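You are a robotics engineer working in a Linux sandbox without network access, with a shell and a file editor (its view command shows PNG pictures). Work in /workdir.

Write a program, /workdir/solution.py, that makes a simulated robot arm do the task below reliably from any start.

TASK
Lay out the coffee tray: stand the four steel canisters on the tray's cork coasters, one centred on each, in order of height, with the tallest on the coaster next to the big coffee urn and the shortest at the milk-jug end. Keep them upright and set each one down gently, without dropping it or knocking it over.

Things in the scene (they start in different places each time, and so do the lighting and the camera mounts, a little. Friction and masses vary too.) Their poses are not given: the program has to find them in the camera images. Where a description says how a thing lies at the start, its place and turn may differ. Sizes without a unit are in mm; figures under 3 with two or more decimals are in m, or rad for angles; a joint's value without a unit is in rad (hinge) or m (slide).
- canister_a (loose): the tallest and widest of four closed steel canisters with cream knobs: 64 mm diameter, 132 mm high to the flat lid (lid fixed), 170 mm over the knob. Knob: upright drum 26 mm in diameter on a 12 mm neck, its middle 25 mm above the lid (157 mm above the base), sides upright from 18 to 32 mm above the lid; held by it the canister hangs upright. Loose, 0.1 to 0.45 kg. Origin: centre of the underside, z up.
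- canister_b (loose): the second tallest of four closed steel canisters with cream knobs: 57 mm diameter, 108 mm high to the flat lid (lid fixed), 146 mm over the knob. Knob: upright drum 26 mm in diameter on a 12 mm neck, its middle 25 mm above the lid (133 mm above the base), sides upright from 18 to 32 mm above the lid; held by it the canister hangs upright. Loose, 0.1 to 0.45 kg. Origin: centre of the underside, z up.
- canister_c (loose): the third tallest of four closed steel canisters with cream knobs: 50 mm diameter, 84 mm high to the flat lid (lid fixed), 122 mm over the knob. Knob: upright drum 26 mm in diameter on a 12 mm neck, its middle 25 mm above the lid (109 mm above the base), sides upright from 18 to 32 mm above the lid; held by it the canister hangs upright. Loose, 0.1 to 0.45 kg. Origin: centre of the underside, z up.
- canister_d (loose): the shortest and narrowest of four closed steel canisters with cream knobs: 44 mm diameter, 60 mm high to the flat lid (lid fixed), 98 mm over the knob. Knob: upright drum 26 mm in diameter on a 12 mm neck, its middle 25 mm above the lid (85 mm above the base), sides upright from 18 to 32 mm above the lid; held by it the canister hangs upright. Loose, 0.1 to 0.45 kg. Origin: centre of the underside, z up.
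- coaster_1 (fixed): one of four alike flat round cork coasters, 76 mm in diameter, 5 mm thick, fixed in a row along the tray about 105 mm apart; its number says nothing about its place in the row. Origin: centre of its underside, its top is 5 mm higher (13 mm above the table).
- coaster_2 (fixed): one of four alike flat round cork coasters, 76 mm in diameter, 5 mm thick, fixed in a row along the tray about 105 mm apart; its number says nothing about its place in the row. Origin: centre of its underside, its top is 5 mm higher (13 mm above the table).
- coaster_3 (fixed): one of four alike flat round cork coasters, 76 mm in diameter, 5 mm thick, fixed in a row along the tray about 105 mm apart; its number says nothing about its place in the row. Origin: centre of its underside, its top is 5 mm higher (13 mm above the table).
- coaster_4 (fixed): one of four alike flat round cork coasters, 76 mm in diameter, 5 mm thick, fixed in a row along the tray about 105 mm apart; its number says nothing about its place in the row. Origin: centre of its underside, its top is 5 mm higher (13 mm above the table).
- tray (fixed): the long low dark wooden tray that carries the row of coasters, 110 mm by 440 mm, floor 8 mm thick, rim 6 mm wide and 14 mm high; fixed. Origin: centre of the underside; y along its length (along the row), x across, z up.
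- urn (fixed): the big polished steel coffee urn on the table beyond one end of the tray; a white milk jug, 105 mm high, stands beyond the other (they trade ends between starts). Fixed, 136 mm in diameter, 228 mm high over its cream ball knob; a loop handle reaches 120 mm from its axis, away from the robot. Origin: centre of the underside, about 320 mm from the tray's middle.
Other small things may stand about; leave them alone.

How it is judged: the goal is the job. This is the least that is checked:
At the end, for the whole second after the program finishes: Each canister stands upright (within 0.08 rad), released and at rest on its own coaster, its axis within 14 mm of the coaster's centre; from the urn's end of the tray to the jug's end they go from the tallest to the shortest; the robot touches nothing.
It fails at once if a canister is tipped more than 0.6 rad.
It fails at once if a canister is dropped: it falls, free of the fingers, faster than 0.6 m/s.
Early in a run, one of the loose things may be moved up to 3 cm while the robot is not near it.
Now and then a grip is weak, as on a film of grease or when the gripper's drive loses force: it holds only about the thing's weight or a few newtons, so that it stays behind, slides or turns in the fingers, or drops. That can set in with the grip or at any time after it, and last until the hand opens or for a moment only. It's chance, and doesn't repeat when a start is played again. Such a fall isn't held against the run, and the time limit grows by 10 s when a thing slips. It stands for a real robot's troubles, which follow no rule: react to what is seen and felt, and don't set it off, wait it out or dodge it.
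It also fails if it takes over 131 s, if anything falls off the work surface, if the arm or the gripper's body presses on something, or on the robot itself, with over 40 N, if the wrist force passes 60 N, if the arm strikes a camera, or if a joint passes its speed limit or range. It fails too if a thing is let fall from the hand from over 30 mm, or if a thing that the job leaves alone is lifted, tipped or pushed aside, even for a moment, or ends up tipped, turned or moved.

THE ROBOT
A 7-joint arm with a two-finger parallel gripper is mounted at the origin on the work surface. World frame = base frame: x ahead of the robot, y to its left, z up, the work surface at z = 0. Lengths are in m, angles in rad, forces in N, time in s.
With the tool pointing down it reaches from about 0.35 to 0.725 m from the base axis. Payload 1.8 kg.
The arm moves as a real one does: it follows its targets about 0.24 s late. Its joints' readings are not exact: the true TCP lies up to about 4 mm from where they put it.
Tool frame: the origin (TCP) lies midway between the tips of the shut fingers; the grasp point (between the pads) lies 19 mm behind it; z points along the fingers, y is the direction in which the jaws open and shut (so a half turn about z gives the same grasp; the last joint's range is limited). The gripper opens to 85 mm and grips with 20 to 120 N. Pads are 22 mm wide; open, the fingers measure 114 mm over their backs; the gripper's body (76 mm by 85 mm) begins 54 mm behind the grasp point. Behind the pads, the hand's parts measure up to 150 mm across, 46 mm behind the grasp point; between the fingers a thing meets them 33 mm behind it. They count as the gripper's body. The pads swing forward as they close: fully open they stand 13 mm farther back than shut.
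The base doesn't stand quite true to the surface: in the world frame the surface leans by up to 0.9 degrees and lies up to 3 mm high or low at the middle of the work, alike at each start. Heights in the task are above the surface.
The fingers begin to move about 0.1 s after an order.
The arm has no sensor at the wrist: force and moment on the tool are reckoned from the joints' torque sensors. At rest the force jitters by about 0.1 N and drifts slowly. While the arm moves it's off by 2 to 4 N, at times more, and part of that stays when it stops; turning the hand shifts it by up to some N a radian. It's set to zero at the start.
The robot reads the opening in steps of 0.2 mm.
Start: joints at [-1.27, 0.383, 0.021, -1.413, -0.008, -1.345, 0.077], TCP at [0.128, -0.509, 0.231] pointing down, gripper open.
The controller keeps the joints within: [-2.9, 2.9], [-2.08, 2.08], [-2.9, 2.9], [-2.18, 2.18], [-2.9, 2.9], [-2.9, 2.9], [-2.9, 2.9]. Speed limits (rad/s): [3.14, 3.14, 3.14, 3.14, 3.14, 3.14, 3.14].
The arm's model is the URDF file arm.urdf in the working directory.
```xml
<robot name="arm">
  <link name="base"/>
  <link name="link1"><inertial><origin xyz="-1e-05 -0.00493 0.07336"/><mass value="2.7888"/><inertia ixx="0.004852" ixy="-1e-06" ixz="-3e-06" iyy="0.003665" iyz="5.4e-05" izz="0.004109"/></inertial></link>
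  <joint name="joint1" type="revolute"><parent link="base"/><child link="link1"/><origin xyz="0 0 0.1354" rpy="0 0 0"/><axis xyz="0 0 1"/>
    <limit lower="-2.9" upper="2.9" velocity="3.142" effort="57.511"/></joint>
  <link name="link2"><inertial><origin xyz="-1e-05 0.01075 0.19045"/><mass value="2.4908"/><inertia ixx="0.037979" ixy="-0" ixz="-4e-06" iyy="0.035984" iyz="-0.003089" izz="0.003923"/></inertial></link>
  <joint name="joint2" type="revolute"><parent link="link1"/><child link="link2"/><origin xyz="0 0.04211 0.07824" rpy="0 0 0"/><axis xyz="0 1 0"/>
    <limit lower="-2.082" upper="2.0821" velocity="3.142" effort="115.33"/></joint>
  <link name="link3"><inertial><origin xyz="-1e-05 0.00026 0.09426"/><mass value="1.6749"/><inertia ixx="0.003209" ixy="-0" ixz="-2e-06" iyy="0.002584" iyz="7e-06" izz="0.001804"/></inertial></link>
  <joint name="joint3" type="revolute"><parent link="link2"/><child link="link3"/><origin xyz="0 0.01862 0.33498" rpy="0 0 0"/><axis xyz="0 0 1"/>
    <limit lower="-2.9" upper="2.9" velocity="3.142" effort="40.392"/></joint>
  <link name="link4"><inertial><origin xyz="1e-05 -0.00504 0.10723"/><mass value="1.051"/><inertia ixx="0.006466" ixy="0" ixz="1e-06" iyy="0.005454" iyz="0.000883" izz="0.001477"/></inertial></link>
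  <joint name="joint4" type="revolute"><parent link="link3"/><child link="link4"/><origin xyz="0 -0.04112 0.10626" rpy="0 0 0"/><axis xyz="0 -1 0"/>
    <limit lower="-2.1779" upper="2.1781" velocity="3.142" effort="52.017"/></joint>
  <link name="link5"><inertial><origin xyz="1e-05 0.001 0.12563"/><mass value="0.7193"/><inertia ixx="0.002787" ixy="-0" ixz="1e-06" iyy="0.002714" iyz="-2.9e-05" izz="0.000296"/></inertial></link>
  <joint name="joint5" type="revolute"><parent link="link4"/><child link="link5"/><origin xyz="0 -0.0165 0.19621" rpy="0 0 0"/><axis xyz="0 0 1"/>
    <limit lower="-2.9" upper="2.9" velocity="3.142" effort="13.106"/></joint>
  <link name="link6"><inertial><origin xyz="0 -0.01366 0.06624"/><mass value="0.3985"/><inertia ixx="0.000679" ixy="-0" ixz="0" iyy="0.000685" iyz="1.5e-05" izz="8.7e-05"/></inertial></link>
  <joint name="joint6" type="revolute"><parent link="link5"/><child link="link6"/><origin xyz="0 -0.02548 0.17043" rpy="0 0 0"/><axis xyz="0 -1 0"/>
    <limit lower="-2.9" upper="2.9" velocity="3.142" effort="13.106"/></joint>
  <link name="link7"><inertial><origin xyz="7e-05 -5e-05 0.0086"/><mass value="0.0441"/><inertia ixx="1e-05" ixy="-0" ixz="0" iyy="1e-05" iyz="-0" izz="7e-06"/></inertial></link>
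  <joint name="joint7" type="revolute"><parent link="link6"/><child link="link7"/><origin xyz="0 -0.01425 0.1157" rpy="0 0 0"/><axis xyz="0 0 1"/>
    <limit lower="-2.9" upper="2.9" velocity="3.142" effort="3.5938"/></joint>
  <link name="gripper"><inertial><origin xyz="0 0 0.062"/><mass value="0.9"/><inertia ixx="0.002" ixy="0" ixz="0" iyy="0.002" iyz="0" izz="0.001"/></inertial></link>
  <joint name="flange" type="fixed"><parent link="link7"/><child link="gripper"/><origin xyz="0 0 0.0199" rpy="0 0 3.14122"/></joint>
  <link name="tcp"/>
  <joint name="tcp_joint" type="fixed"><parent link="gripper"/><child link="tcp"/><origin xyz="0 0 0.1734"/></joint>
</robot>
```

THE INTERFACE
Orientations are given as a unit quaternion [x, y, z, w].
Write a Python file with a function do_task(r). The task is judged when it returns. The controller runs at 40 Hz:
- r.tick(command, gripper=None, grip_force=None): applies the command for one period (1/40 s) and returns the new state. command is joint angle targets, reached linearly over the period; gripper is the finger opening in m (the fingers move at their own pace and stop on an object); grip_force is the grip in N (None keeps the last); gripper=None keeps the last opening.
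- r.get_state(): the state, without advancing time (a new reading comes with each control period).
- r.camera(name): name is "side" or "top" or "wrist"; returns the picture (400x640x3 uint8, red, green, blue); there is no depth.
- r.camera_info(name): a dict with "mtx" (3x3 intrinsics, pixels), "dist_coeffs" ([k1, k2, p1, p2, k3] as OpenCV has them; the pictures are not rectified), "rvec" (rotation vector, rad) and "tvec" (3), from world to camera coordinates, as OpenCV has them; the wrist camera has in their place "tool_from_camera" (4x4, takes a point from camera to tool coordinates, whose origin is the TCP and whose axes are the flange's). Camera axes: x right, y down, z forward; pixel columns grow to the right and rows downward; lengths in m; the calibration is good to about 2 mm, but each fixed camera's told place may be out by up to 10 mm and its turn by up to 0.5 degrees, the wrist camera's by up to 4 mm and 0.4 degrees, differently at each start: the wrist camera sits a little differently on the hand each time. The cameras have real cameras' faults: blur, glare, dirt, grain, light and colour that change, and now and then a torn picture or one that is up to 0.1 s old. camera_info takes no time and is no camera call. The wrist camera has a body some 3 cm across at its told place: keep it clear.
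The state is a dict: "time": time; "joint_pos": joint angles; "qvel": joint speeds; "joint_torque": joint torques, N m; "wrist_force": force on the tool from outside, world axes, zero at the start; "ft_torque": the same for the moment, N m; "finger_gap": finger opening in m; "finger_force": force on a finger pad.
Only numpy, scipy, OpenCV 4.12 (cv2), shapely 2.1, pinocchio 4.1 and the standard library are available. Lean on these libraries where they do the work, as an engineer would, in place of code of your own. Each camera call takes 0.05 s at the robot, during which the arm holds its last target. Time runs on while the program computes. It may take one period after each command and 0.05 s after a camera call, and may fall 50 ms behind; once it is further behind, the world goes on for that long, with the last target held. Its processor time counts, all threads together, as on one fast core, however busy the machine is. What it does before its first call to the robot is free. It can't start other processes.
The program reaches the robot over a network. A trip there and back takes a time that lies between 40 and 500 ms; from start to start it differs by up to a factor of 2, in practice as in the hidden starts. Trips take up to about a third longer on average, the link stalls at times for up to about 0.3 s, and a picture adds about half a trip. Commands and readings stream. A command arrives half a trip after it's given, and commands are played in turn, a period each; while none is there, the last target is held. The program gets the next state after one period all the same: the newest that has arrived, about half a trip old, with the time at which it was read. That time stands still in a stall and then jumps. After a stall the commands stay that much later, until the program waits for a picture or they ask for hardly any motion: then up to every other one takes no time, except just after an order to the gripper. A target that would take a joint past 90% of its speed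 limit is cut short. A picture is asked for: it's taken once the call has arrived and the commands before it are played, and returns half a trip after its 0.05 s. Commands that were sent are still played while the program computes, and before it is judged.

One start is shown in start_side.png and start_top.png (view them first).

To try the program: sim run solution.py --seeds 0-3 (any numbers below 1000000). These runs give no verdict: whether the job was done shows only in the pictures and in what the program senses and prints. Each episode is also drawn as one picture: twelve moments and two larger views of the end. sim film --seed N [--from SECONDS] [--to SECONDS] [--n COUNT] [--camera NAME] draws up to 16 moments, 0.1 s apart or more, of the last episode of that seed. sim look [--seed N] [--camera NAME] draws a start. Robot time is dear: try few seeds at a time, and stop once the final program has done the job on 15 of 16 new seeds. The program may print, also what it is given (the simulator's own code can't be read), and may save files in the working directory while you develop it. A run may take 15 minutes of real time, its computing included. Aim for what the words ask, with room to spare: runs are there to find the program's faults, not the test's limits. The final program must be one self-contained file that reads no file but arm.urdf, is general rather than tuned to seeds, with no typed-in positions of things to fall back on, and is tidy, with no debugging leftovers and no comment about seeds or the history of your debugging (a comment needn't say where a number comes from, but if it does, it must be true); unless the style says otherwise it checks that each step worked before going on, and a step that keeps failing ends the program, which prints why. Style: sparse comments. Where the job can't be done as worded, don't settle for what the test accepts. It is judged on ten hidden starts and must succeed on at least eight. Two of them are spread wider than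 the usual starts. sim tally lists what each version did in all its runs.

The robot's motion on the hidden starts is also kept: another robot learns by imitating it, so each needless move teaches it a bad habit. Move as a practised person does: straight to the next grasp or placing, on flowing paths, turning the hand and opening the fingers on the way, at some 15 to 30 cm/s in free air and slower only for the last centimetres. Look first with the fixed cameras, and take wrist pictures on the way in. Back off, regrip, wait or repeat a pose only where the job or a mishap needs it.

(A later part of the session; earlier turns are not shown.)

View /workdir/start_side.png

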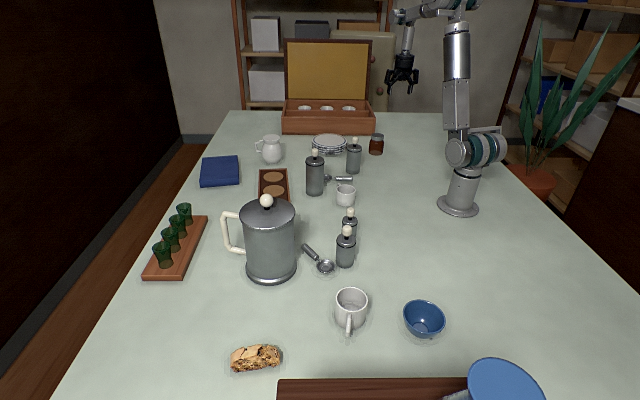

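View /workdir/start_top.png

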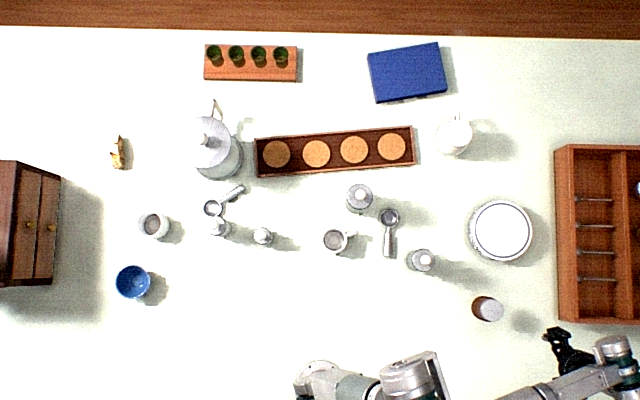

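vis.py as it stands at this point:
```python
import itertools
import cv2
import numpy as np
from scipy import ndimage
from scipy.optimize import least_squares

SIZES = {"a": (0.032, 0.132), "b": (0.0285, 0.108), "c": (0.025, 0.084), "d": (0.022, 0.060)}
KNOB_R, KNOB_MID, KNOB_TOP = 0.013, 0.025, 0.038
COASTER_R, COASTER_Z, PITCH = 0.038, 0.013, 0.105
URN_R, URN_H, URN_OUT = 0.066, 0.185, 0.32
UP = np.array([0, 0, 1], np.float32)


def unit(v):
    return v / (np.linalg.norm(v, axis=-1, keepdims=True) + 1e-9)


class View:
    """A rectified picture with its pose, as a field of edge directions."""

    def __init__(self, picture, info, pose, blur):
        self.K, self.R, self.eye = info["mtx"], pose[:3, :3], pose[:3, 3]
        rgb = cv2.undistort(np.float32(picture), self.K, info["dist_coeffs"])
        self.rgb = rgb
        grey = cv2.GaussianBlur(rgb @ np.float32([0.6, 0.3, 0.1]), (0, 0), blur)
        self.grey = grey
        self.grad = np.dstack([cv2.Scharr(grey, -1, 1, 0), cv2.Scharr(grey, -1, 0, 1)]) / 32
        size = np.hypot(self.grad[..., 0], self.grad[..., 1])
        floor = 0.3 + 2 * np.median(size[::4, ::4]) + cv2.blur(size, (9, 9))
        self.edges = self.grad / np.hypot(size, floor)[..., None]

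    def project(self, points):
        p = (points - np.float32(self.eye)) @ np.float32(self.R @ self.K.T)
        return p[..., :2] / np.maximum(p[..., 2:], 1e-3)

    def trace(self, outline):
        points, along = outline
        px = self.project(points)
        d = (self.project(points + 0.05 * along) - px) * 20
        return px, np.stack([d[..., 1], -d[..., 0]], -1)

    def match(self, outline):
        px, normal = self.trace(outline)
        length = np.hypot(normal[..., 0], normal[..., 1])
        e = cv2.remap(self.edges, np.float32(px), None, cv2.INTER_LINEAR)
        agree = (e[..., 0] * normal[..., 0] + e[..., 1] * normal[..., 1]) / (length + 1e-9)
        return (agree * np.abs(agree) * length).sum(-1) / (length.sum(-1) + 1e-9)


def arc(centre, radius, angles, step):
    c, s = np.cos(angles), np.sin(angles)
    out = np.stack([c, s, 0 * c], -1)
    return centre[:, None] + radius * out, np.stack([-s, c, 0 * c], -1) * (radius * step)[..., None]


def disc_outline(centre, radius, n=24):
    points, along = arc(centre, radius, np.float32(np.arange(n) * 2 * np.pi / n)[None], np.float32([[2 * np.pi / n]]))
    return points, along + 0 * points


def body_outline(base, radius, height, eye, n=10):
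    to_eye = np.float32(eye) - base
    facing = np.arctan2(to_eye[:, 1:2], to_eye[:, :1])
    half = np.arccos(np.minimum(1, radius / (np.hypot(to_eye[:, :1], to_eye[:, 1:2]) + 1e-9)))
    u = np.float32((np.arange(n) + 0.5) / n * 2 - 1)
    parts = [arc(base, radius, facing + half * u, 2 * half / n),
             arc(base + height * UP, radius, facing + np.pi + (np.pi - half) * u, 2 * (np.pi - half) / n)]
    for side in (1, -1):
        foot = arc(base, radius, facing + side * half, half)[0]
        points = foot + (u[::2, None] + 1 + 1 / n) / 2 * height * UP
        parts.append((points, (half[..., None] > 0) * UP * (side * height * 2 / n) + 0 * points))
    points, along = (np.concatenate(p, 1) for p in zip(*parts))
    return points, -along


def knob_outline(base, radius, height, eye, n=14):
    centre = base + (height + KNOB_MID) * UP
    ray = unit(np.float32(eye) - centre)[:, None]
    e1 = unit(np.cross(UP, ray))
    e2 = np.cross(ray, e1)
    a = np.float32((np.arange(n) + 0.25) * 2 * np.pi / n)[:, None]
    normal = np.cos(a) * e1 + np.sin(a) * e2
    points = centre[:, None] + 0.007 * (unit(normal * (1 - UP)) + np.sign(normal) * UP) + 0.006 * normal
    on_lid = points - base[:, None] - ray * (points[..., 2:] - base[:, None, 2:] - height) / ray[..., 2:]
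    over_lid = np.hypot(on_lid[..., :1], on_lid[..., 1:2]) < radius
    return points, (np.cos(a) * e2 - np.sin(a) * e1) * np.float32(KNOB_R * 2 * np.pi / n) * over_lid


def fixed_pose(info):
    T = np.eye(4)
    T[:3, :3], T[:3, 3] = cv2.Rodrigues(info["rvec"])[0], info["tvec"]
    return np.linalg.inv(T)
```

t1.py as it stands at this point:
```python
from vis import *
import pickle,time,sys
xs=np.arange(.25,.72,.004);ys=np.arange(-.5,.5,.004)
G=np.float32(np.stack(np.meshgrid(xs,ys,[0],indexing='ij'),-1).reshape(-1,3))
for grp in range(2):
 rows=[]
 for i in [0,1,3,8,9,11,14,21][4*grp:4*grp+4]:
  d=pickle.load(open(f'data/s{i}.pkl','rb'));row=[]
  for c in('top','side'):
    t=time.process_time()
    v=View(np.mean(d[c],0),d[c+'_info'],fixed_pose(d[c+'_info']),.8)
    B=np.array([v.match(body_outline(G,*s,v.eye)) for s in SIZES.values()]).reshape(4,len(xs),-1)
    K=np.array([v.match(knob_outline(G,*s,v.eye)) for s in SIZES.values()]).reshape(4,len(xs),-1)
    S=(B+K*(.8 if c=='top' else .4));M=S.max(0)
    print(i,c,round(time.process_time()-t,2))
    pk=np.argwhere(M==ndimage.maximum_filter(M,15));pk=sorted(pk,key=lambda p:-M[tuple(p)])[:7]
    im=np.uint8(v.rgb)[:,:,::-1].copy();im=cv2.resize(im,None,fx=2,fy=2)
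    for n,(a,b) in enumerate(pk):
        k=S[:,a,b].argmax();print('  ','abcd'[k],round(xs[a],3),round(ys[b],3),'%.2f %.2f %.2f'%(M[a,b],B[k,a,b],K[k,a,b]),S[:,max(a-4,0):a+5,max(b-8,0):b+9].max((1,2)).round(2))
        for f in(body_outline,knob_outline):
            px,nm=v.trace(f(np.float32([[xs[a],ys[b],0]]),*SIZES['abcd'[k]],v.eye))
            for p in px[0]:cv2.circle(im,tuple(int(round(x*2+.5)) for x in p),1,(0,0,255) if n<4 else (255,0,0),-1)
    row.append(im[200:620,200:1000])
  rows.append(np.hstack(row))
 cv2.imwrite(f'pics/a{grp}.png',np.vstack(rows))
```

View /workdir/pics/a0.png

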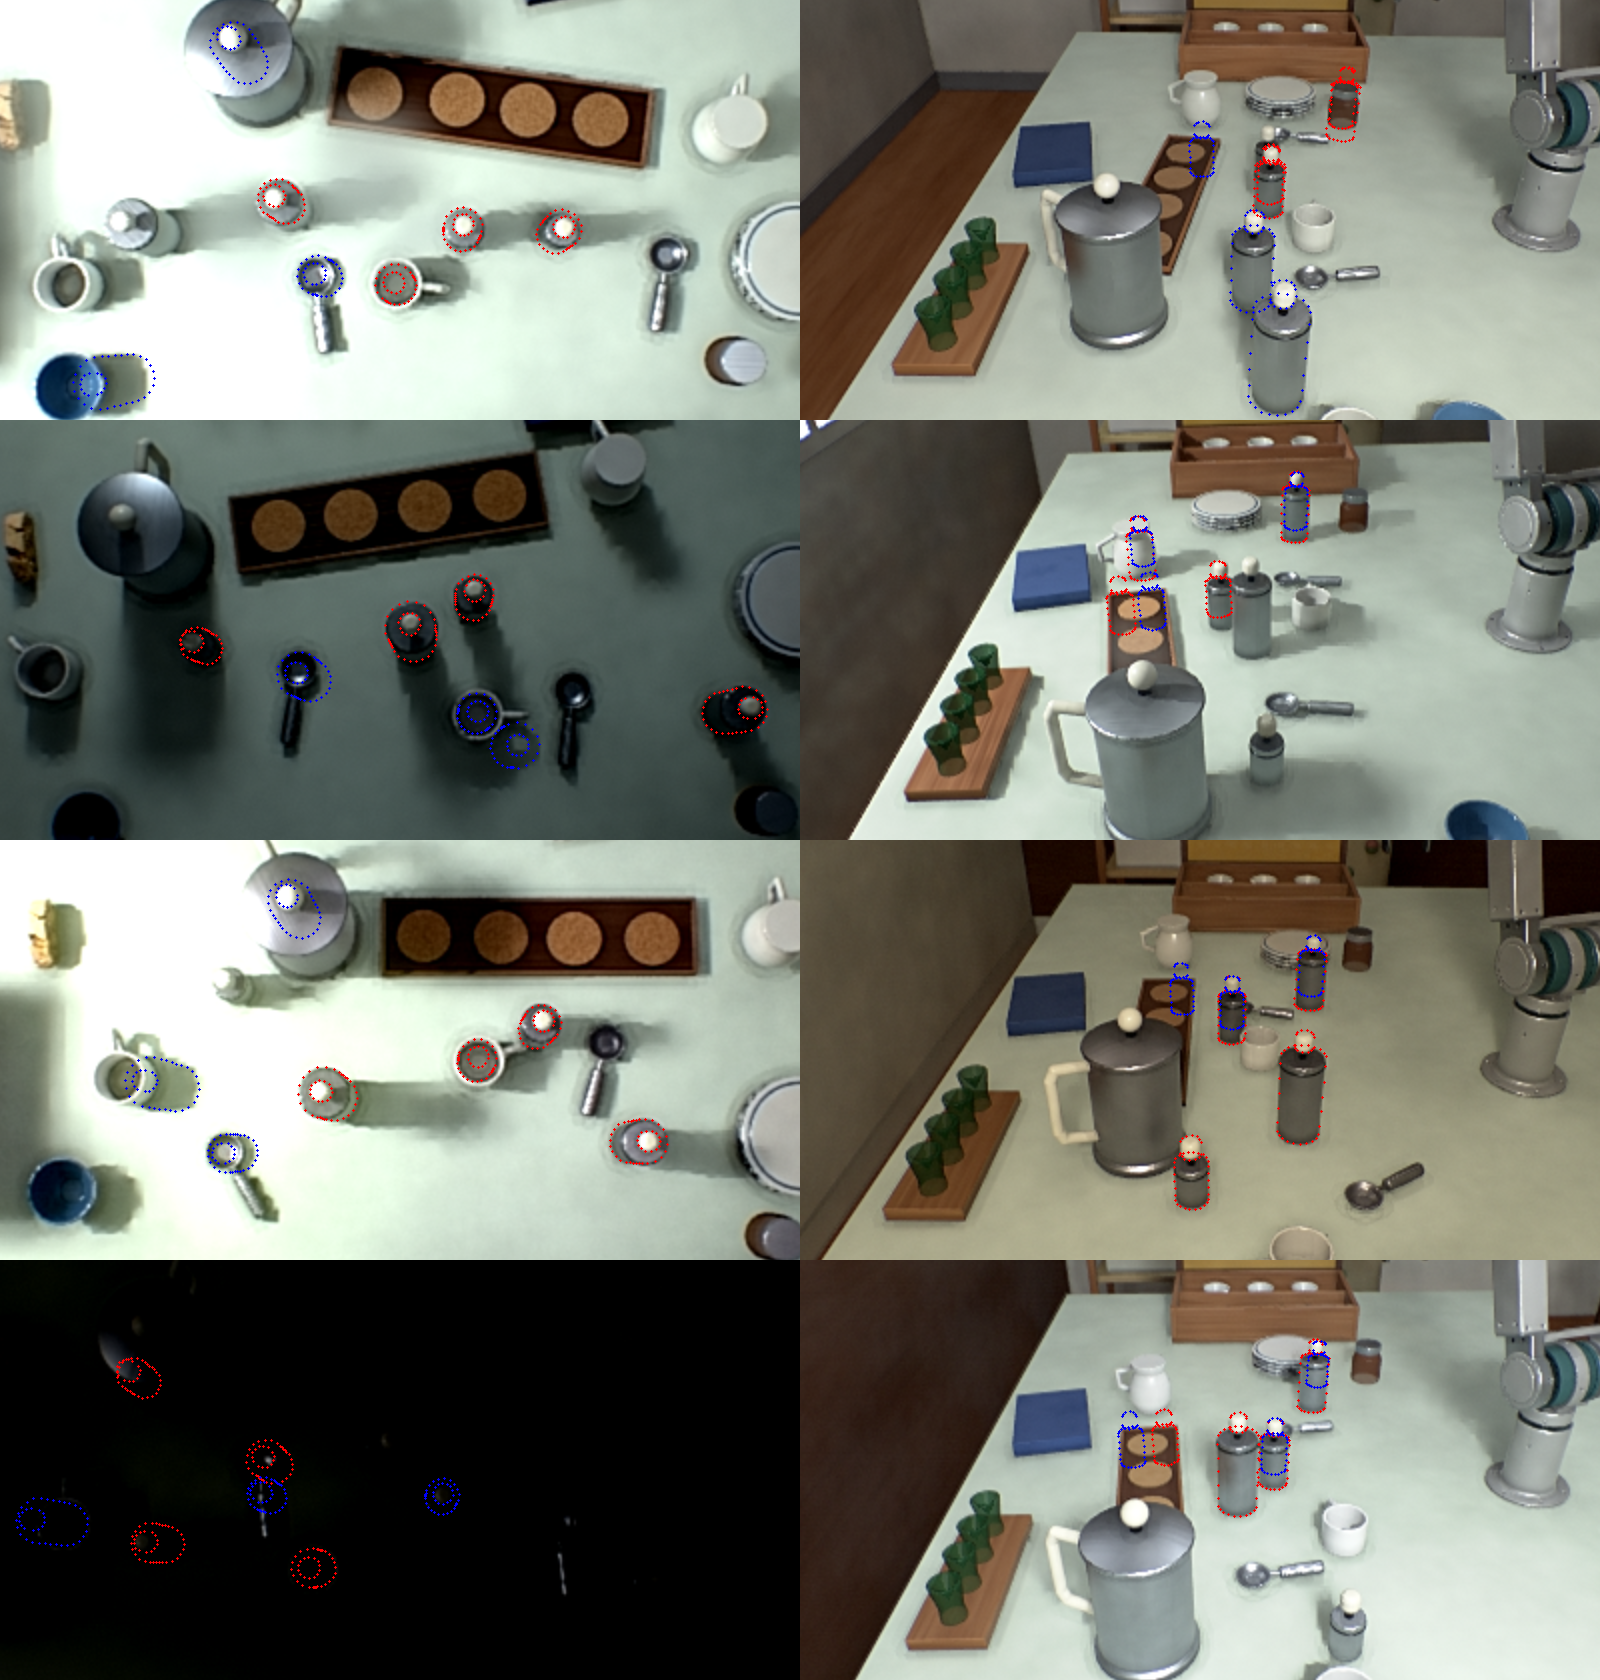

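```bash
cd /workdir; python - <<'E'
s=open('vis.py').read()
s=s.replace("floor = 0.3 + 2 * np.median(size[::4, ::4]) + cv2.blur(size, (9, 9))","floor = 0.3 + 2 * np.median(size[::4, ::4]) + 0.4 * cv2.blur(size, (9, 9))")
s=s.replace("(agree * np.abs(agree) * length)","(agree * agree * agree * length)")
s=s.replace("        self.rgb = rgb\n","""        self.rgb = rgb
        smooth = cv2.GaussianBlur(rgb, (0, 0), 1.2)
        white = np.median(smooth[100:360:4, 160:480:4].reshape(-1, 3), 0) + 5
        self.tone = np.log((smooth + 5) / white)
""")
s=s.replace("    def match(self",'''    def colour(self, points):
        return cv2.remap(self.tone, np.float32(self.project(points)), None, cv2.INTER_LINEAR)

    def match(self''')
s+='''

def tray_outline(centre, heading):
    along = np.float32([np.cos(heading), np.sin(heading), 0])
    across = np.cross(UP, along)
    corners = np.float32([0.22 * i * along + 0.055 * j * across for i, j in ((1, 1), (1, -1), (-1, -1), (-1, 1))])
    points, steps = [], []
    for a, b, n in zip(corners, np.roll(corners, -1, 0), (4, 10, 4, 10)):
        points += [a + (b - a) * (k + 0.5) / n for k in range(n)]
        steps += [(b - a) / n] * n
    return centre[:, None] + np.float32(points), np.float32(steps)


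STEP = 0.004
XS, YS = np.arange(0.24, 0.80, STEP), np.arange(-0.56, 0.56, STEP)
GRID = np.float32(np.stack(np.meshgrid(XS, YS, 0, indexing="ij"), -1)[:, :, 0])


def score_map(score, where):
    out = np.zeros(GRID.shape[:2], np.float32)
    points = GRID[where]
    out[where] = np.concatenate([score(p) for p in np.array_split(points, len(points) // 2000 + 1)])
    return out


def near(xy, radius):
    return np.hypot(GRID[..., 0] - xy[0], GRID[..., 1] - xy[1]) < radius


def peak(scores):
    i = np.unravel_index(scores.argmax(), scores.shape)
    return np.float64(GRID[i][:2]), float(scores[i])


def shifted(scores, by):
    M = np.float32([[1, 0, -by[1] / STEP], [0, 1, -by[0] / STEP]])
    return cv2.warpAffine(scores, M, scores.shape[::-1])


def spread(scores, dx, dy):
    """Best score within a camera's calibration error, with a mild preference for no error."""
    i, j = np.ogrid[-round(dx / STEP):round(dx / STEP) + 1, -round(dy / STEP):round(dy / STEP) + 1]
    return ndimage.grey_dilation(scores, structure=-0.15 * ((i * STEP / dx) ** 2 + (j * STEP / dy) ** 2))


def coaster_score(view, points):
    centre = points + COASTER_Z * UP
    return view.match(disc_outline(centre, COASTER_R))


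def redness(view, points):
    tone = view.colour(points[:, None])[:, 0]
    return tone[:, 0] - tone[:, 2]


def find_tray(view):
    wooden = score_map(lambda p: redness(view, p), GRID[..., 0] > 0) > 0.2
    wooden |= score_map(lambda p: view.colour(p[:, None])[:, 0, 1], GRID[..., 0] > 0) < -1.2
    if not wooden.any():
        return 0, None, None, None
    discs = score_map(lambda p: coaster_score(view, p), wooden)
    loose = spread(discs, 0.008, 0.012)
    best = (0, None, None)
    for heading in np.pi / 2 + np.arange(-0.5, 0.5, 0.02):
        along = np.array([np.cos(heading), np.sin(heading)])
        row = sum(shifted(loose, k * PITCH * along) for k in (-1.5, -0.5, 0.5, 1.5)) / 4
        top = np.argpartition(row.ravel(), -300)[-300:]
        centres = GRID.reshape(-1, 3)[top]
        score = row.ravel()[top] + view.match(tray_outline(centres + 0.008 * UP, heading))
        if score.max() > best[0]:
            best = (score.max(), centres[score.argmax(), :2], along)
    score, centre, along = best
    return score, centre, along, [peak(discs * near(centre + k * PITCH * along, 0.02)) for k in (-1.5, -0.5, 0.5, 1.5)]


def urn_score(view, points):
    ball = points + 0.212 * UP
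    return view.match(body_outline(points, URN_R, URN_H, view.eye))
'''
open('vis.py','w').write(s)
E
cat > t2.py <<'E'
from vis import *
import pickle,time,sys
np.set_printoptions(precision=3,suppress=True)
for i in range(24):
  d=pickle.load(open(f'data/s{i}.pkl','rb'));row=[]
  for c in('top','side'):
    t=time.process_time()
    v=View(np.mean(d[c],0),d[c+'_info'],fixed_pose(d[c+'_info']),1.0)
    s,ce,al,co=find_tray(v)
    if ce is None: print(i,c,'none');continue
    u=[peak(score_map(lambda p:urn_score(v,p),near(ce+k*.32*al,.06))) for k in(-1,1)]
    k=int(u[1][1]>u[0][1]);e=u[k][0]-ce
    print(i,c,'%.2f'%s,ce,al[0].round(2),np.array([x[1] for x in co]).round(2),'urn',k,u[k][0],'%.2f %.2f'%(u[k][1],u[1-k][1]),np.array([e@al,np.cross([*al,0],[*e,0])[2]]),round(time.process_time()-t,2))
E
OMP_NUM_THREADS=1 python t2.py
```

```text
0 top 1.57 [ 0.632 -0.076] 0.14 [0.92 0.9  0.91 0.83] urn 1 [0.672 0.232] 0.58 0.27 [0.311 0.003] 0.18
0 side 1.04 [ 0.62 -0.06] 0.14 [0.8  0.86 0.49 0.  ] urn 1 [0.66  0.256] 0.43 0.20 [0.318 0.004] 0.17
1 top 1.39 [0.644 0.08 ] -0.14 [0.92 0.9  0.91 0.89] urn 1 [0.592 0.388] 0.38 0.16 [0.312 0.009] 0.16
1 side 0.75 [0.66  0.068] -0.1 [0.87 0.89 0.   0.  ] urn 1 [0.6   0.384] 0.37 0.17 [0.32  0.028] 0.17
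2 top 1.31 [0.684 0.   ] -0.08 [0.88 0.89 0.77 0.41] urn 1 [0.648 0.312] 0.34 0.13 [0.314 0.011] 0.17
2 side 0.83 [0.688 0.012] -0.08 [0.83 0.84 0.   0.  ] urn 1 [0.644 0.328] 0.46 0.11 [0.319 0.019] 0.17
3 top 1.69 [ 0.628 -0.124] -0.02 [0.86 0.91 0.87 0.85] urn 1 [0.628 0.192] 0.46 0.21 [ 0.316 -0.006] 0.17
3 side 0.81 [ 0.628 -0.128] -0.02 [0.81 0.54 0.   0.  ] urn 1 [0.624 0.208] 0.58 0.19 [ 0.336 -0.003] 0.17
4 top 1.62 [ 0.624 -0.032] -0.08 [0.89 0.88 0.88 0.84] urn 0 [ 0.636 -0.348] 0.70 0.15 [-0.316  0.013] 0.16
4 side 1.35 [ 0.636 -0.012] -0.1 [0.78 0.83 0.85 0.52] urn 0 [ 0.648 -0.328] 0.45 0.25 [-0.316  0.02 ] 0.17
5 top 1.52 [0.548 0.072] 0.08 [0.9  0.92 0.91 0.9 ] urn 1 [0.58  0.384] 0.46 0.17 [ 0.314 -0.007] 0.18
5 side 0.99 [0.548 0.076] 0.02 [0.88 0.92 0.16 0.  ] urn 1 [0.576 0.396] 0.52 0.19 [ 0.32  -0.022] 0.17
6 top 1.32 [0.66  0.048] 0.04 [0.79 0.88 0.85 0.86] urn 0 [ 0.644 -0.268] 0.60 0.10 [-0.316  0.003] 0.17
6 side 1.30 [0.664 0.064] 0.04 [0.81 0.86 0.87 0.66] urn 0 [ 0.644 -0.26 ] 0.48 0.11 [-0.325  0.007] 0.17
7 top 1.67 [ 0.592 -0.068] 0.08 [0.9  0.92 0.91 0.84] urn 1 [0.62  0.248] 0.49 0.22 [ 0.317 -0.003] 0.16
7 side 0.93 [ 0.596 -0.064] 0.08 [0.84 0.86 0.08 0.  ] urn 1 [0.62  0.268] 0.42 0.21 [0.333 0.003] 0.17
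Traceback (most recent call last):
  File "/workdir/t2.py", line 11, in <module>
    u=[peak(score_map(lambda p:urn_score(v,p),near(ce+k*.32*al,.06))) for k in(-1,1)]
            ~~~~~~~~~^^^^^^^^^^^^^^^^^^^^^^^^^^^^^^^^^^^^^^^^^^^^^^^
  File "/workdir/vis.py", line 120, in score_map
    out[where] = np.concatenate([score(p) for p in np.array_split(points, len(points) // 2000 + 1)])
                                 ~~~~~^^^
  File "/workdir/t2.py", line 11, in <lambda>
    u=[peak(score_map(lambda p:urn_score(v,p),near(ce+k*.32*al,.06))) for k in(-1,1)]
                               ~~~~~~~~~^^^^^
  File "/workdir/vis.py", line 176, in urn_score
    return view.match(body_outline(points, URN_R, URN_H, view.eye))
           ~~~~~~~~~~^^^^^^^^^^^^^^^^^^^^^^^^^^^^^^^^^^^^^^^^^^^^^^
  File "/workdir/vis.py", line 51, in match
    e = cv2.remap(self.edges, np.float32(px), None, cv2.INTER_LINEAR)
cv2.error: OpenCV(4.12.0) /io/opencv/modules/imgproc/src/imgwarp.cpp:1703: error: (-215:Assertion failed) !_map1.empty() in function 'remap'
```

```bash
cd /workdir; python - <<'E'
s=open('vis.py').read()
s=s.replace("""    out[where] = np.concatenate([score(p) for p in np.array_split(points, len(points) // 2000 + 1)])
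""","""    if len(points):
        out[where] = np.concatenate([score(p) for p in np.array_split(points, len(points) // 2000 + 1)])
""")
s+='''

def canister_cues(view, base, size):
    radius, height = size
    knob = view.colour((base + (height + KNOB_MID + 0.003) * UP)[:, None])[:, 0]
    to_eye = np.float32(view.eye) - base
    angles = np.arctan2(to_eye[:, 1:2], to_eye[:, :1]) + np.float32([-1.3, -0.65, 0, 0.65, 1.3])
    lid = view.colour(arc(base + height * UP, 0.75 * radius, angles, angles)[0]).mean(1)
    return np.stack([view.match(body_outline(base, *size, view.eye)), view.match(knob_outline(base, *size, view.eye)),
        np.clip(knob[:, 0] - lid[:, 0], -.3, 0.6), np.clip(knob[:, 0], -1, 0.1), np.clip(knob[:, 0] - knob[:, 2], -.2, 0.12),np.clip(np.abs(lid[:, 0] - lid[:, 2])-.12,0,.5), np.clip(knob[:, 0] - knob[:, 2]-.4,0,.5)], -1)
'''
open('vis.py','w').write(s)
E
cat > t3.py <<'E'
from vis import *
import pickle,time,sys
np.set_printoptions(precision=3,suppress=True)
W={'top':np.float32([1,.8,.5,.3,1,-1,-1]),'side':np.float32([1.2,.3,.5,.5,1,-1,-1])}
ims=[]
for i in range(24):
  d=pickle.load(open(f'data/s{i}.pkl','rb'))
  V={c:View(np.mean(d[c],0),d[c+'_info'],fixed_pose(d[c+'_info']),1.0) for c in W}
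  T={c:find_tray(V[c]) for c in W}
  off=np.zeros(2)
  if T['top'][0]>1:
    D=[a[0]-b[0] for a in T['top'][3] for b in T['side'][3] if b[1]>.7 and np.linalg.norm(a[0]-b[0])<.045]
    if D: off=np.mean(D,0)
    s,ce,al,co=T['top']
  else: s,ce,al,co=T['side']
  rel=GRID[...,:2]-ce; free=(rel@[al[1],-al[0]]<-.05)&(np.hypot(GRID[...,0],GRID[...,1])<.76)&(np.hypot(GRID[...,0],GRID[...,1])>.32)
  S={c:np.array([score_map(lambda p:canister_cues(V[c],p,z)@W[c],free) for z in SIZES.values()]) for c in W}
  J=np.array([np.maximum(spread(S['top'][k],.004,.004),0)+np.maximum(spread(shifted(S['side'][k],off),.012,.02),0) for k in range(4)])
  M=J.max(0);out=[];im=np.hstack([cv2.resize(np.uint8(V[c].rgb)[:,:,::-1],None,fx=1.5,fy=1.5) for c in W])
  for n in range(6):
    xy,s=peak(M);m=near(xy,.02);sc=(J*m).max((1,2));k=sc.argmax();M=M*~near(xy,.048)
    out.append('%s(%.3f %.3f) %.2f/%.2f t%.2f'%('abcd'[k],*xy,s,np.sort(sc)[-2],(S['top'][k]*near(xy,.008)).max()))
  print(i,'%.2f %.2f'%(T['top'][0],T['side'][0]),off,'\n    '+' | '.join(out))
E
OMP_NUM_THREADS=1 python t3.py
```

```text
0 1.57 1.04 [ 0.008 -0.022] 
    c(0.456 -0.040) 2.42/2.12 t1.46 | c(0.496 0.200) 1.91/1.82 t1.26 | a(0.448 -0.164) 1.86/1.70 t1.21 | d(0.420 -0.304) 1.64/0.84 t0.74 | c(0.428 0.000) 1.61/1.01 t0.38 | a(0.448 0.392) 1.53/1.10 t0.32
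1 1.39 0.75 [-0.006  0.008] 
    b(0.360 -0.376) 2.23/1.34 t1.11 | c(0.520 -0.036) 2.13/1.77 t1.28 | a(0.472 0.048) 2.03/1.23 t1.26 | d(0.460 0.336) 1.53/1.37 t0.84 | c(0.360 -0.036) 1.46/1.08 t0.82 | a(0.372 -0.156) 1.35/0.79 t0.86
2 1.31 0.83 [ 0.002 -0.022] 
    c(0.552 0.024) 2.73/2.51 t1.48 | c(0.440 -0.328) 2.52/2.39 t1.69 | d(0.424 0.204) 2.28/1.45 t1.35 | a(0.372 0.272) 2.28/2.12 t1.32 | c(0.440 -0.280) 1.58/0.91 t0.00 | b(0.544 0.072) 1.55/0.92 t0.18
3 1.69 0.81 [ 0.    -0.004] 
    b(0.344 -0.256) 3.35/2.39 t1.67 | c(0.500 -0.124) 2.97/2.31 t1.44 | a(0.396 0.156) 2.92/1.92 t1.32 | d(0.548 0.304) 2.27/1.52 t0.87 | d(0.508 -0.196) 1.46/0.64 t0.42 | c(0.336 -0.316) 1.42/1.29 t0.18
4 1.62 1.35 [-0.009 -0.017] 
    b(0.452 0.088) 2.43/2.15 t1.57 | c(0.376 -0.232) 2.12/1.96 t1.56 | d(0.396 0.336) 2.04/1.34 t1.04 | b(0.444 -0.136) 2.04/1.68 t1.13 | b(0.464 0.136) 1.51/1.19 t0.46 | b(0.460 -0.184) 1.38/1.39 t0.46
5 1.52 0.99 [-0.004 -0.008] 
    c(0.428 -0.080) 2.67/2.11 t1.55 | a(0.436 -0.224) 2.49/1.83 t1.45 | b(0.412 0.132) 2.42/2.11 t1.39 | d(0.384 0.300) 2.04/1.78 t1.01 | d(0.448 -0.380) 1.53/0.99 t0.50 | b(0.432 -0.272) 1.42/1.01 t0.49
6 1.32 1.30 [-0.001 -0.009] 
    b(0.548 -0.036) 2.71/1.96 t1.54 | c(0.536 -0.160) 2.46/1.63 t1.50 | a(0.432 0.224) 2.39/1.97 t1.29 | d(0.516 0.112) 2.32/1.41 t1.24 | b(0.424 -0.212) 1.78/1.52 t0.97 | d(0.428 0.104) 1.62/1.25 t0.92
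7 1.67 0.93 [-0.004 -0.012] 
    a(0.444 -0.232) 3.09/2.19 t1.76 | d(0.376 -0.348) 2.97/1.86 t1.54 | c(0.456 0.196) 2.46/1.94 t1.19 | b(0.504 0.308) 2.22/1.67 t1.21 | b(0.444 -0.280) 1.47/0.97 t0.31 | a(0.464 -0.188) 1.46/0.38 t0.19
8 0.14 0.96 [0. 0.] 
    c(0.440 -0.020) 2.02/1.47 t0.72 | a(0.504 0.044) 1.89/0.82 t0.59 | c(0.376 0.364) 1.60/1.59 t0.75 | b(0.332 -0.324) 1.42/0.91 t0.03 | c(0.432 -0.076) 1.23/1.23 t0.00 | a(0.340 -0.260) 1.23/0.83 t0.14
9 1.63 0.75 [ 0.01  -0.036] 
    b(0.540 -0.016) 1.93/1.65 t1.24 | c(0.464 -0.228) 1.72/1.51 t0.95 | b(0.440 -0.160) 1.48/1.05 t0.37 | d(0.460 0.152) 1.48/1.30 t0.49 | a(0.444 -0.100) 1.44/1.06 t0.53 | c(0.536 -0.064) 1.33/1.27 t0.38
10 1.63 1.42 [-0.003 -0.021] 
    d(0.360 -0.212) 2.61/2.14 t1.42 | d(0.492 0.184) 2.44/2.39 t1.28 | b(0.472 -0.104) 2.37/2.37 t1.06 | b(0.400 0.204) 2.12/2.12 t1.32 | c(0.380 -0.128) 2.11/1.69 t1.07 | a(0.472 -0.056) 1.43/0.96 t0.00
11 1.74 1.09 [-0.026  0.004] 
    d(0.456 -0.056) 1.59/1.22 t0.22 | a(0.416 -0.188) 1.54/0.94 t0.94 | a(0.472 0.040) 1.35/1.25 t0.58 | c(0.460 -0.008) 1.31/1.08 t0.35 | a(0.400 0.252) 1.28/0.76 t0.00 | c(0.396 0.176) 1.22/1.22 t0.42
12 1.50 1.27 [-0.003  0.001] 
    c(0.504 0.024) 2.44/1.47 t1.29 | a(0.280 -0.320) 2.28/1.18 t1.47 | b(0.432 0.268) 2.08/1.54 t1.06 | d(0.412 -0.100) 2.03/1.77 t1.04 | d(0.392 0.484) 1.32/1.02 t0.56 | c(0.344 -0.056) 1.28/1.27 t0.90
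13 1.61 1.45 [0.013 0.005] 
    b(0.516 -0.092) 1.82/1.61 t1.44 | d(0.444 -0.184) 1.61/1.54 t1.19 | b(0.400 0.200) 1.60/1.39 t1.14 | c(0.504 -0.164) 1.39/1.19 t0.32 | a(0.320 0.388) 1.24/1.07 t0.47 | d(0.376 0.128) 1.24/0.51 t0.46
14 1.47 1.39 [-0.008  0.005] 
    b(0.500 -0.048) 2.51/1.85 t1.60 | d(0.528 -0.180) 2.11/1.62 t1.39 | c(0.384 0.196) 1.82/1.75 t1.09 | a(0.452 0.284) 1.81/1.07 t0.99 | b(0.472 0.236) 1.31/1.12 t0.30 | d(0.420 0.132) 1.28/1.09 t0.80
15 1.57 1.33 [ 0.004 -0.008] 
    a(0.372 -0.240) 2.61/1.61 t1.34 | d(0.484 -0.244) 2.58/1.94 t1.39 | b(0.384 0.200) 2.05/1.53 t0.82 | c(0.476 0.144) 2.01/1.47 t0.88 | b(0.360 -0.288) 1.57/1.00 t0.43 | c(0.448 0.504) 1.43/1.29 t0.74
16 1.38 0.81 [-0.014 -0.   ] 
    d(0.508 -0.068) 1.92/1.74 t1.43 | c(0.440 -0.200) 1.88/1.87 t1.69 | b(0.368 0.364) 1.67/1.37 t0.95 | a(0.472 0.004) 1.43/1.11 t0.79 | a(0.484 -0.112) 1.38/1.29 t0.64 | a(0.268 -0.316) 1.22/0.65 t0.57
17 1.60 1.39 [-0.011  0.017] 
    a(0.468 0.032) 2.31/1.60 t1.88 | b(0.440 -0.184) 2.03/2.00 t1.88 | b(0.412 0.228) 1.83/1.79 t1.38 | d(0.332 -0.300) 1.67/0.79 t0.19 | a(0.496 -0.008) 1.58/0.88 t0.40 | c(0.328 -0.248) 1.54/1.50 t1.02
18 1.63 1.05 [ 0.002 -0.022] 
    c(0.484 -0.052) 2.42/2.37 t1.39 | a(0.472 0.080) 2.25/2.22 t1.43 | d(0.536 -0.396) 2.10/2.04 t0.96 | d(0.376 0.208) 1.98/1.10 t1.13 | c(0.536 -0.336) 1.50/0.81 t0.16 | d(0.484 -0.100) 1.34/1.31 t0.42
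19 1.50 1.13 [-0.004  0.006] 
    c(0.520 -0.068) 3.19/2.35 t1.65 | d(0.476 -0.340) 3.12/2.25 t1.47 | a(0.520 0.220) 2.83/1.70 t1.36 | b(0.436 0.316) 2.04/1.82 t0.82 | c(0.536 -0.116) 1.60/1.63 t0.40 | d(0.488 -0.388) 1.58/0.56 t0.24
20 1.57 1.46 [-0.012 -0.009] 
    a(0.420 -0.284) 2.25/1.51 t1.27 | b(0.520 0.052) 2.15/1.52 t1.24 | c(0.484 -0.088) 1.89/1.46 t1.13 | d(0.436 0.356) 1.84/1.07 t0.79 | c(0.540 -0.004) 1.47/1.47 t0.43 | d(0.496 -0.136) 1.36/0.85 t0.18
21 1.69 1.19 [ 0.02  -0.014] 
    a(0.424 -0.220) 2.60/1.72 t1.54 | c(0.536 0.016) 1.74/1.47 t1.64 | d(0.432 -0.388) 1.73/1.16 t0.50 | d(0.456 0.244) 1.73/1.05 t0.22 | b(0.376 -0.260) 1.70/1.44 t0.67 | c(0.492 0.036) 1.67/1.17 t0.11
22 1.40 1.32 [ 0.001 -0.008] 
    a(0.496 -0.012) 2.85/1.84 t1.45 | c(0.384 -0.224) 2.49/1.42 t1.02 | d(0.416 0.228) 2.36/2.02 t1.27 | b(0.464 -0.280) 2.10/1.40 t0.91 | d(0.484 -0.152) 1.59/0.92 t0.92 | c(0.396 -0.176) 1.52/1.52 t0.61
23 1.65 1.51 [-0.003 -0.015] 
    d(0.360 -0.248) 3.03/1.76 t1.57 | c(0.436 -0.048) 2.89/2.26 t1.79 | a(0.488 0.164) 2.83/2.33 t1.48 | b(0.400 0.192) 2.50/1.93 t1.25 | d(0.372 -0.200) 1.56/1.46 t0.35 | c(0.348 0.248) 1.43/1.40 t1.29
```

```bash
cd /workdir; sed -i 's/\[\[1, 0, -by\[1\] \/ STEP\], \[0, 1, -by\[0\] \/ STEP\]\]/[[1, 0, by[1] \/ STEP], [0, 1, by[0] \/ STEP]]/' vis.py; OMP_NUM_THREADS=1 python t3.py
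```

```text
0 1.57 1.04 [ 0.008 -0.022] 
    c(0.456 -0.044) 2.88/1.96 t1.46 | b(0.492 0.196) 2.23/2.09 t1.16 | c(0.452 -0.168) 2.18/2.17 t1.37 | d(0.424 -0.316) 1.92/1.50 t0.95 | d(0.400 0.140) 1.83/1.14 t1.09 | a(0.460 0.376) 1.82/1.14 t0.71
1 1.39 0.75 [-0.006  0.008] 
    b(0.360 -0.376) 2.52/1.39 t1.11 | c(0.516 -0.036) 2.40/1.84 t1.28 | a(0.472 0.048) 2.28/1.23 t1.26 | d(0.460 0.336) 1.82/1.48 t0.84 | c(0.360 -0.036) 1.48/0.80 t0.82 | d(0.456 -0.080) 1.35/1.08 t0.43
2 1.31 0.83 [ 0.002 -0.022] 
    c(0.440 -0.328) 3.25/2.09 t1.69 | b(0.544 0.024) 3.17/2.08 t1.62 | d(0.424 0.200) 2.61/1.89 t1.35 | a(0.372 0.268) 2.58/1.56 t1.32 | c(0.240 -0.376) 1.63/1.14 t0.44 | c(0.564 -0.020) 1.57/1.67 t0.59
3 1.69 0.81 [ 0.    -0.004] 
    b(0.344 -0.256) 3.32/2.50 t1.67 | c(0.500 -0.124) 2.96/2.39 t1.44 | a(0.396 0.156) 2.94/1.84 t1.32 | d(0.544 0.296) 2.29/1.67 t0.90 | d(0.508 -0.196) 1.56/0.84 t0.42 | b(0.336 -0.316) 1.40/1.40 t0.25
4 1.62 1.35 [-0.009 -0.017] 
    c(0.368 -0.232) 2.92/1.88 t1.56 | b(0.448 0.088) 2.79/1.90 t1.57 | a(0.436 -0.136) 2.37/1.52 t1.36 | d(0.392 0.328) 2.15/1.80 t0.97 | b(0.452 -0.184) 1.32/1.09 t0.44 | d(0.356 -0.280) 1.29/1.20 t0.26
5 1.52 0.99 [-0.004 -0.008] 
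    c(0.428 -0.080) 2.71/1.78 t1.55 | a(0.436 -0.224) 2.56/1.49 t1.45 | b(0.412 0.132) 2.41/1.81 t1.39 | d(0.384 0.296) 1.94/1.84 t1.01 | d(0.408 -0.400) 1.44/0.67 t0.35 | b(0.432 -0.272) 1.42/1.29 t0.49
6 1.32 1.30 [-0.001 -0.009] 
    b(0.548 -0.036) 2.80/2.01 t1.54 | a(0.432 0.224) 2.50/1.65 t1.29 | c(0.536 -0.160) 2.44/1.83 t1.50 | d(0.516 0.112) 2.44/2.00 t1.24 | b(0.424 -0.212) 1.85/1.32 t0.97 | d(0.428 0.104) 1.69/1.49 t0.92
7 1.67 0.93 [-0.004 -0.012] 
    a(0.444 -0.232) 3.30/1.57 t1.76 | d(0.376 -0.348) 3.03/2.23 t1.54 | c(0.456 0.196) 2.45/1.97 t1.19 | b(0.504 0.308) 2.41/1.81 t1.21 | b(0.444 -0.280) 1.48/1.35 t0.31 | a(0.448 0.256) 1.34/1.07 t0.65
8 0.14 0.96 [0. 0.] 
    c(0.440 -0.020) 2.02/1.47 t0.72 | a(0.504 0.044) 1.89/0.82 t0.59 | c(0.376 0.364) 1.60/1.59 t0.75 | b(0.332 -0.324) 1.42/0.91 t0.03 | c(0.432 -0.076) 1.23/1.23 t0.00 | a(0.340 -0.260) 1.23/0.83 t0.14
9 1.63 0.75 [ 0.01  -0.036] 
    b(0.464 -0.224) 2.50/1.87 t1.23 | a(0.540 -0.016) 2.34/1.59 t1.19 | c(0.488 0.132) 1.94/1.58 t0.82 | d(0.368 0.276) 1.73/1.60 t0.60 | c(0.464 -0.280) 1.56/1.19 t0.34 | b(0.540 -0.064) 1.50/1.18 t0.40
10 1.63 1.42 [-0.003 -0.021] 
    d(0.360 -0.220) 3.27/2.25 t1.58 | c(0.492 0.176) 2.91/2.25 t1.40 | a(0.468 -0.104) 2.73/1.72 t1.31 | b(0.400 0.204) 2.58/2.08 t1.32 | b(0.380 -0.128) 2.04/1.31 t1.03 | b(0.464 -0.152) 1.70/1.33 t0.34
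11 1.74 1.09 [-0.026  0.004] 
    d(0.416 -0.052) 2.40/1.82 t0.96 | b(0.416 -0.192) 2.02/1.91 t0.94 | a(0.348 0.256) 1.48/0.81 t0.23 | c(0.340 0.196) 1.46/1.26 t0.66 | d(0.480 0.328) 1.38/1.31 t0.60 | c(0.408 -0.240) 1.29/1.11 t0.28
12 1.50 1.27 [-0.003  0.001] 
    c(0.504 0.024) 2.46/1.54 t1.29 | a(0.280 -0.320) 2.39/1.16 t1.47 | b(0.432 0.268) 2.14/1.54 t1.06 | d(0.412 -0.100) 2.08/1.79 t1.04 | b(0.344 -0.052) 1.40/1.39 t1.06 | d(0.392 0.484) 1.31/1.03 t0.56
13 1.61 1.45 [0.013 0.005] 
    b(0.520 -0.092) 2.82/1.91 t1.44 | d(0.448 -0.184) 2.51/1.94 t1.19 | c(0.404 0.204) 2.17/1.89 t1.07 | a(0.364 0.416) 1.73/1.18 t0.92 | c(0.524 -0.140) 1.63/1.44 t0.57 | d(0.412 0.152) 1.28/0.86 t0.53
14 1.47 1.39 [-0.008  0.005] 
    b(0.500 -0.048) 2.86/2.11 t1.60 | d(0.524 -0.180) 2.49/1.76 t1.39 | a(0.448 0.284) 2.17/1.39 t0.99 | c(0.384 0.196) 2.02/1.84 t1.09 | c(0.504 -0.096) 1.37/1.37 t0.59 | a(0.372 -0.196) 1.33/1.32 t0.74
15 1.57 1.33 [ 0.004 -0.008] 
    d(0.484 -0.244) 2.71/1.70 t1.39 | a(0.372 -0.240) 2.70/1.28 t1.34 | c(0.476 0.144) 2.08/1.61 t0.88 | b(0.384 0.200) 2.08/1.64 t0.82 | b(0.364 -0.288) 1.51/1.31 t0.42 | b(0.372 0.268) 1.46/1.14 t0.99
16 1.38 0.81 [-0.014 -0.   ] 
    c(0.436 -0.200) 2.85/1.91 t1.69 | d(0.508 -0.068) 2.73/1.96 t1.43 | b(0.356 0.356) 2.31/1.81 t1.06 | a(0.464 0.004) 2.02/1.05 t1.02 | d(0.428 -0.248) 1.40/1.34 t0.39 | b(0.460 -0.048) 1.37/0.99 t0.46
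17 1.60 1.39 [-0.011  0.017] 
    a(0.464 0.032) 3.31/1.93 t1.88 | b(0.436 -0.184) 3.05/2.15 t1.88 | d(0.320 -0.252) 2.92/2.06 t1.43 | c(0.412 0.232) 2.56/1.99 t1.52 | c(0.464 -0.080) 1.51/1.25 t0.69 | b(0.472 -0.016) 1.26/1.05 t0.31
18 1.63 1.05 [ 0.002 -0.022] 
    b(0.480 -0.052) 2.75/1.91 t1.70 | c(0.528 -0.388) 2.65/1.56 t1.25 | a(0.472 0.080) 2.64/1.51 t1.43 | d(0.376 0.204) 2.27/1.79 t1.13 | d(0.524 -0.436) 1.60/1.49 t0.47 | c(0.484 -0.100) 1.37/1.37 t0.47
19 1.50 1.13 [-0.004  0.006] 
    c(0.520 -0.068) 3.31/2.42 t1.65 | d(0.476 -0.340) 3.19/2.21 t1.47 | a(0.520 0.220) 2.96/1.92 t1.36 | b(0.436 0.328) 2.18/1.77 t0.95 | c(0.536 -0.116) 1.48/1.58 t0.40 | b(0.400 -0.196) 1.45/1.29 t0.95
20 1.57 1.46 [-0.012 -0.009] 
    a(0.416 -0.288) 2.78/1.23 t1.27 | b(0.512 0.052) 2.73/1.79 t1.24 | c(0.476 -0.088) 2.47/1.83 t1.13 | d(0.424 0.352) 2.20/1.81 t0.79 | b(0.412 0.136) 1.48/1.39 t0.95 | d(0.532 -0.028) 1.32/1.11 t0.34
21 1.69 1.19 [ 0.02  -0.014] 
    c(0.536 0.016) 3.21/2.26 t1.64 | b(0.468 -0.300) 2.88/2.05 t1.55 | a(0.424 -0.220) 2.73/1.41 t1.54 | d(0.492 0.236) 2.59/2.07 t1.19 | c(0.420 0.160) 1.60/1.17 t1.09 | c(0.552 -0.032) 1.50/1.66 t0.45
22 1.40 1.32 [ 0.001 -0.008] 
    a(0.496 -0.012) 2.84/1.44 t1.45 | c(0.384 -0.228) 2.49/1.58 t1.02 | d(0.416 0.228) 2.33/2.05 t1.27 | b(0.464 -0.280) 2.10/1.68 t0.91 | d(0.484 -0.152) 1.62/1.12 t0.92 | b(0.396 -0.176) 1.55/1.01 t0.57
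23 1.65 1.51 [-0.003 -0.015] 
    d(0.360 -0.248) 3.17/2.26 t1.57 | c(0.436 -0.048) 3.01/2.31 t1.79 | a(0.488 0.164) 2.87/1.69 t1.48 | b(0.400 0.192) 2.55/2.08 t1.25 | d(0.348 0.252) 1.61/1.61 t1.20 | c(0.372 -0.196) 1.46/1.14 t0.39
```

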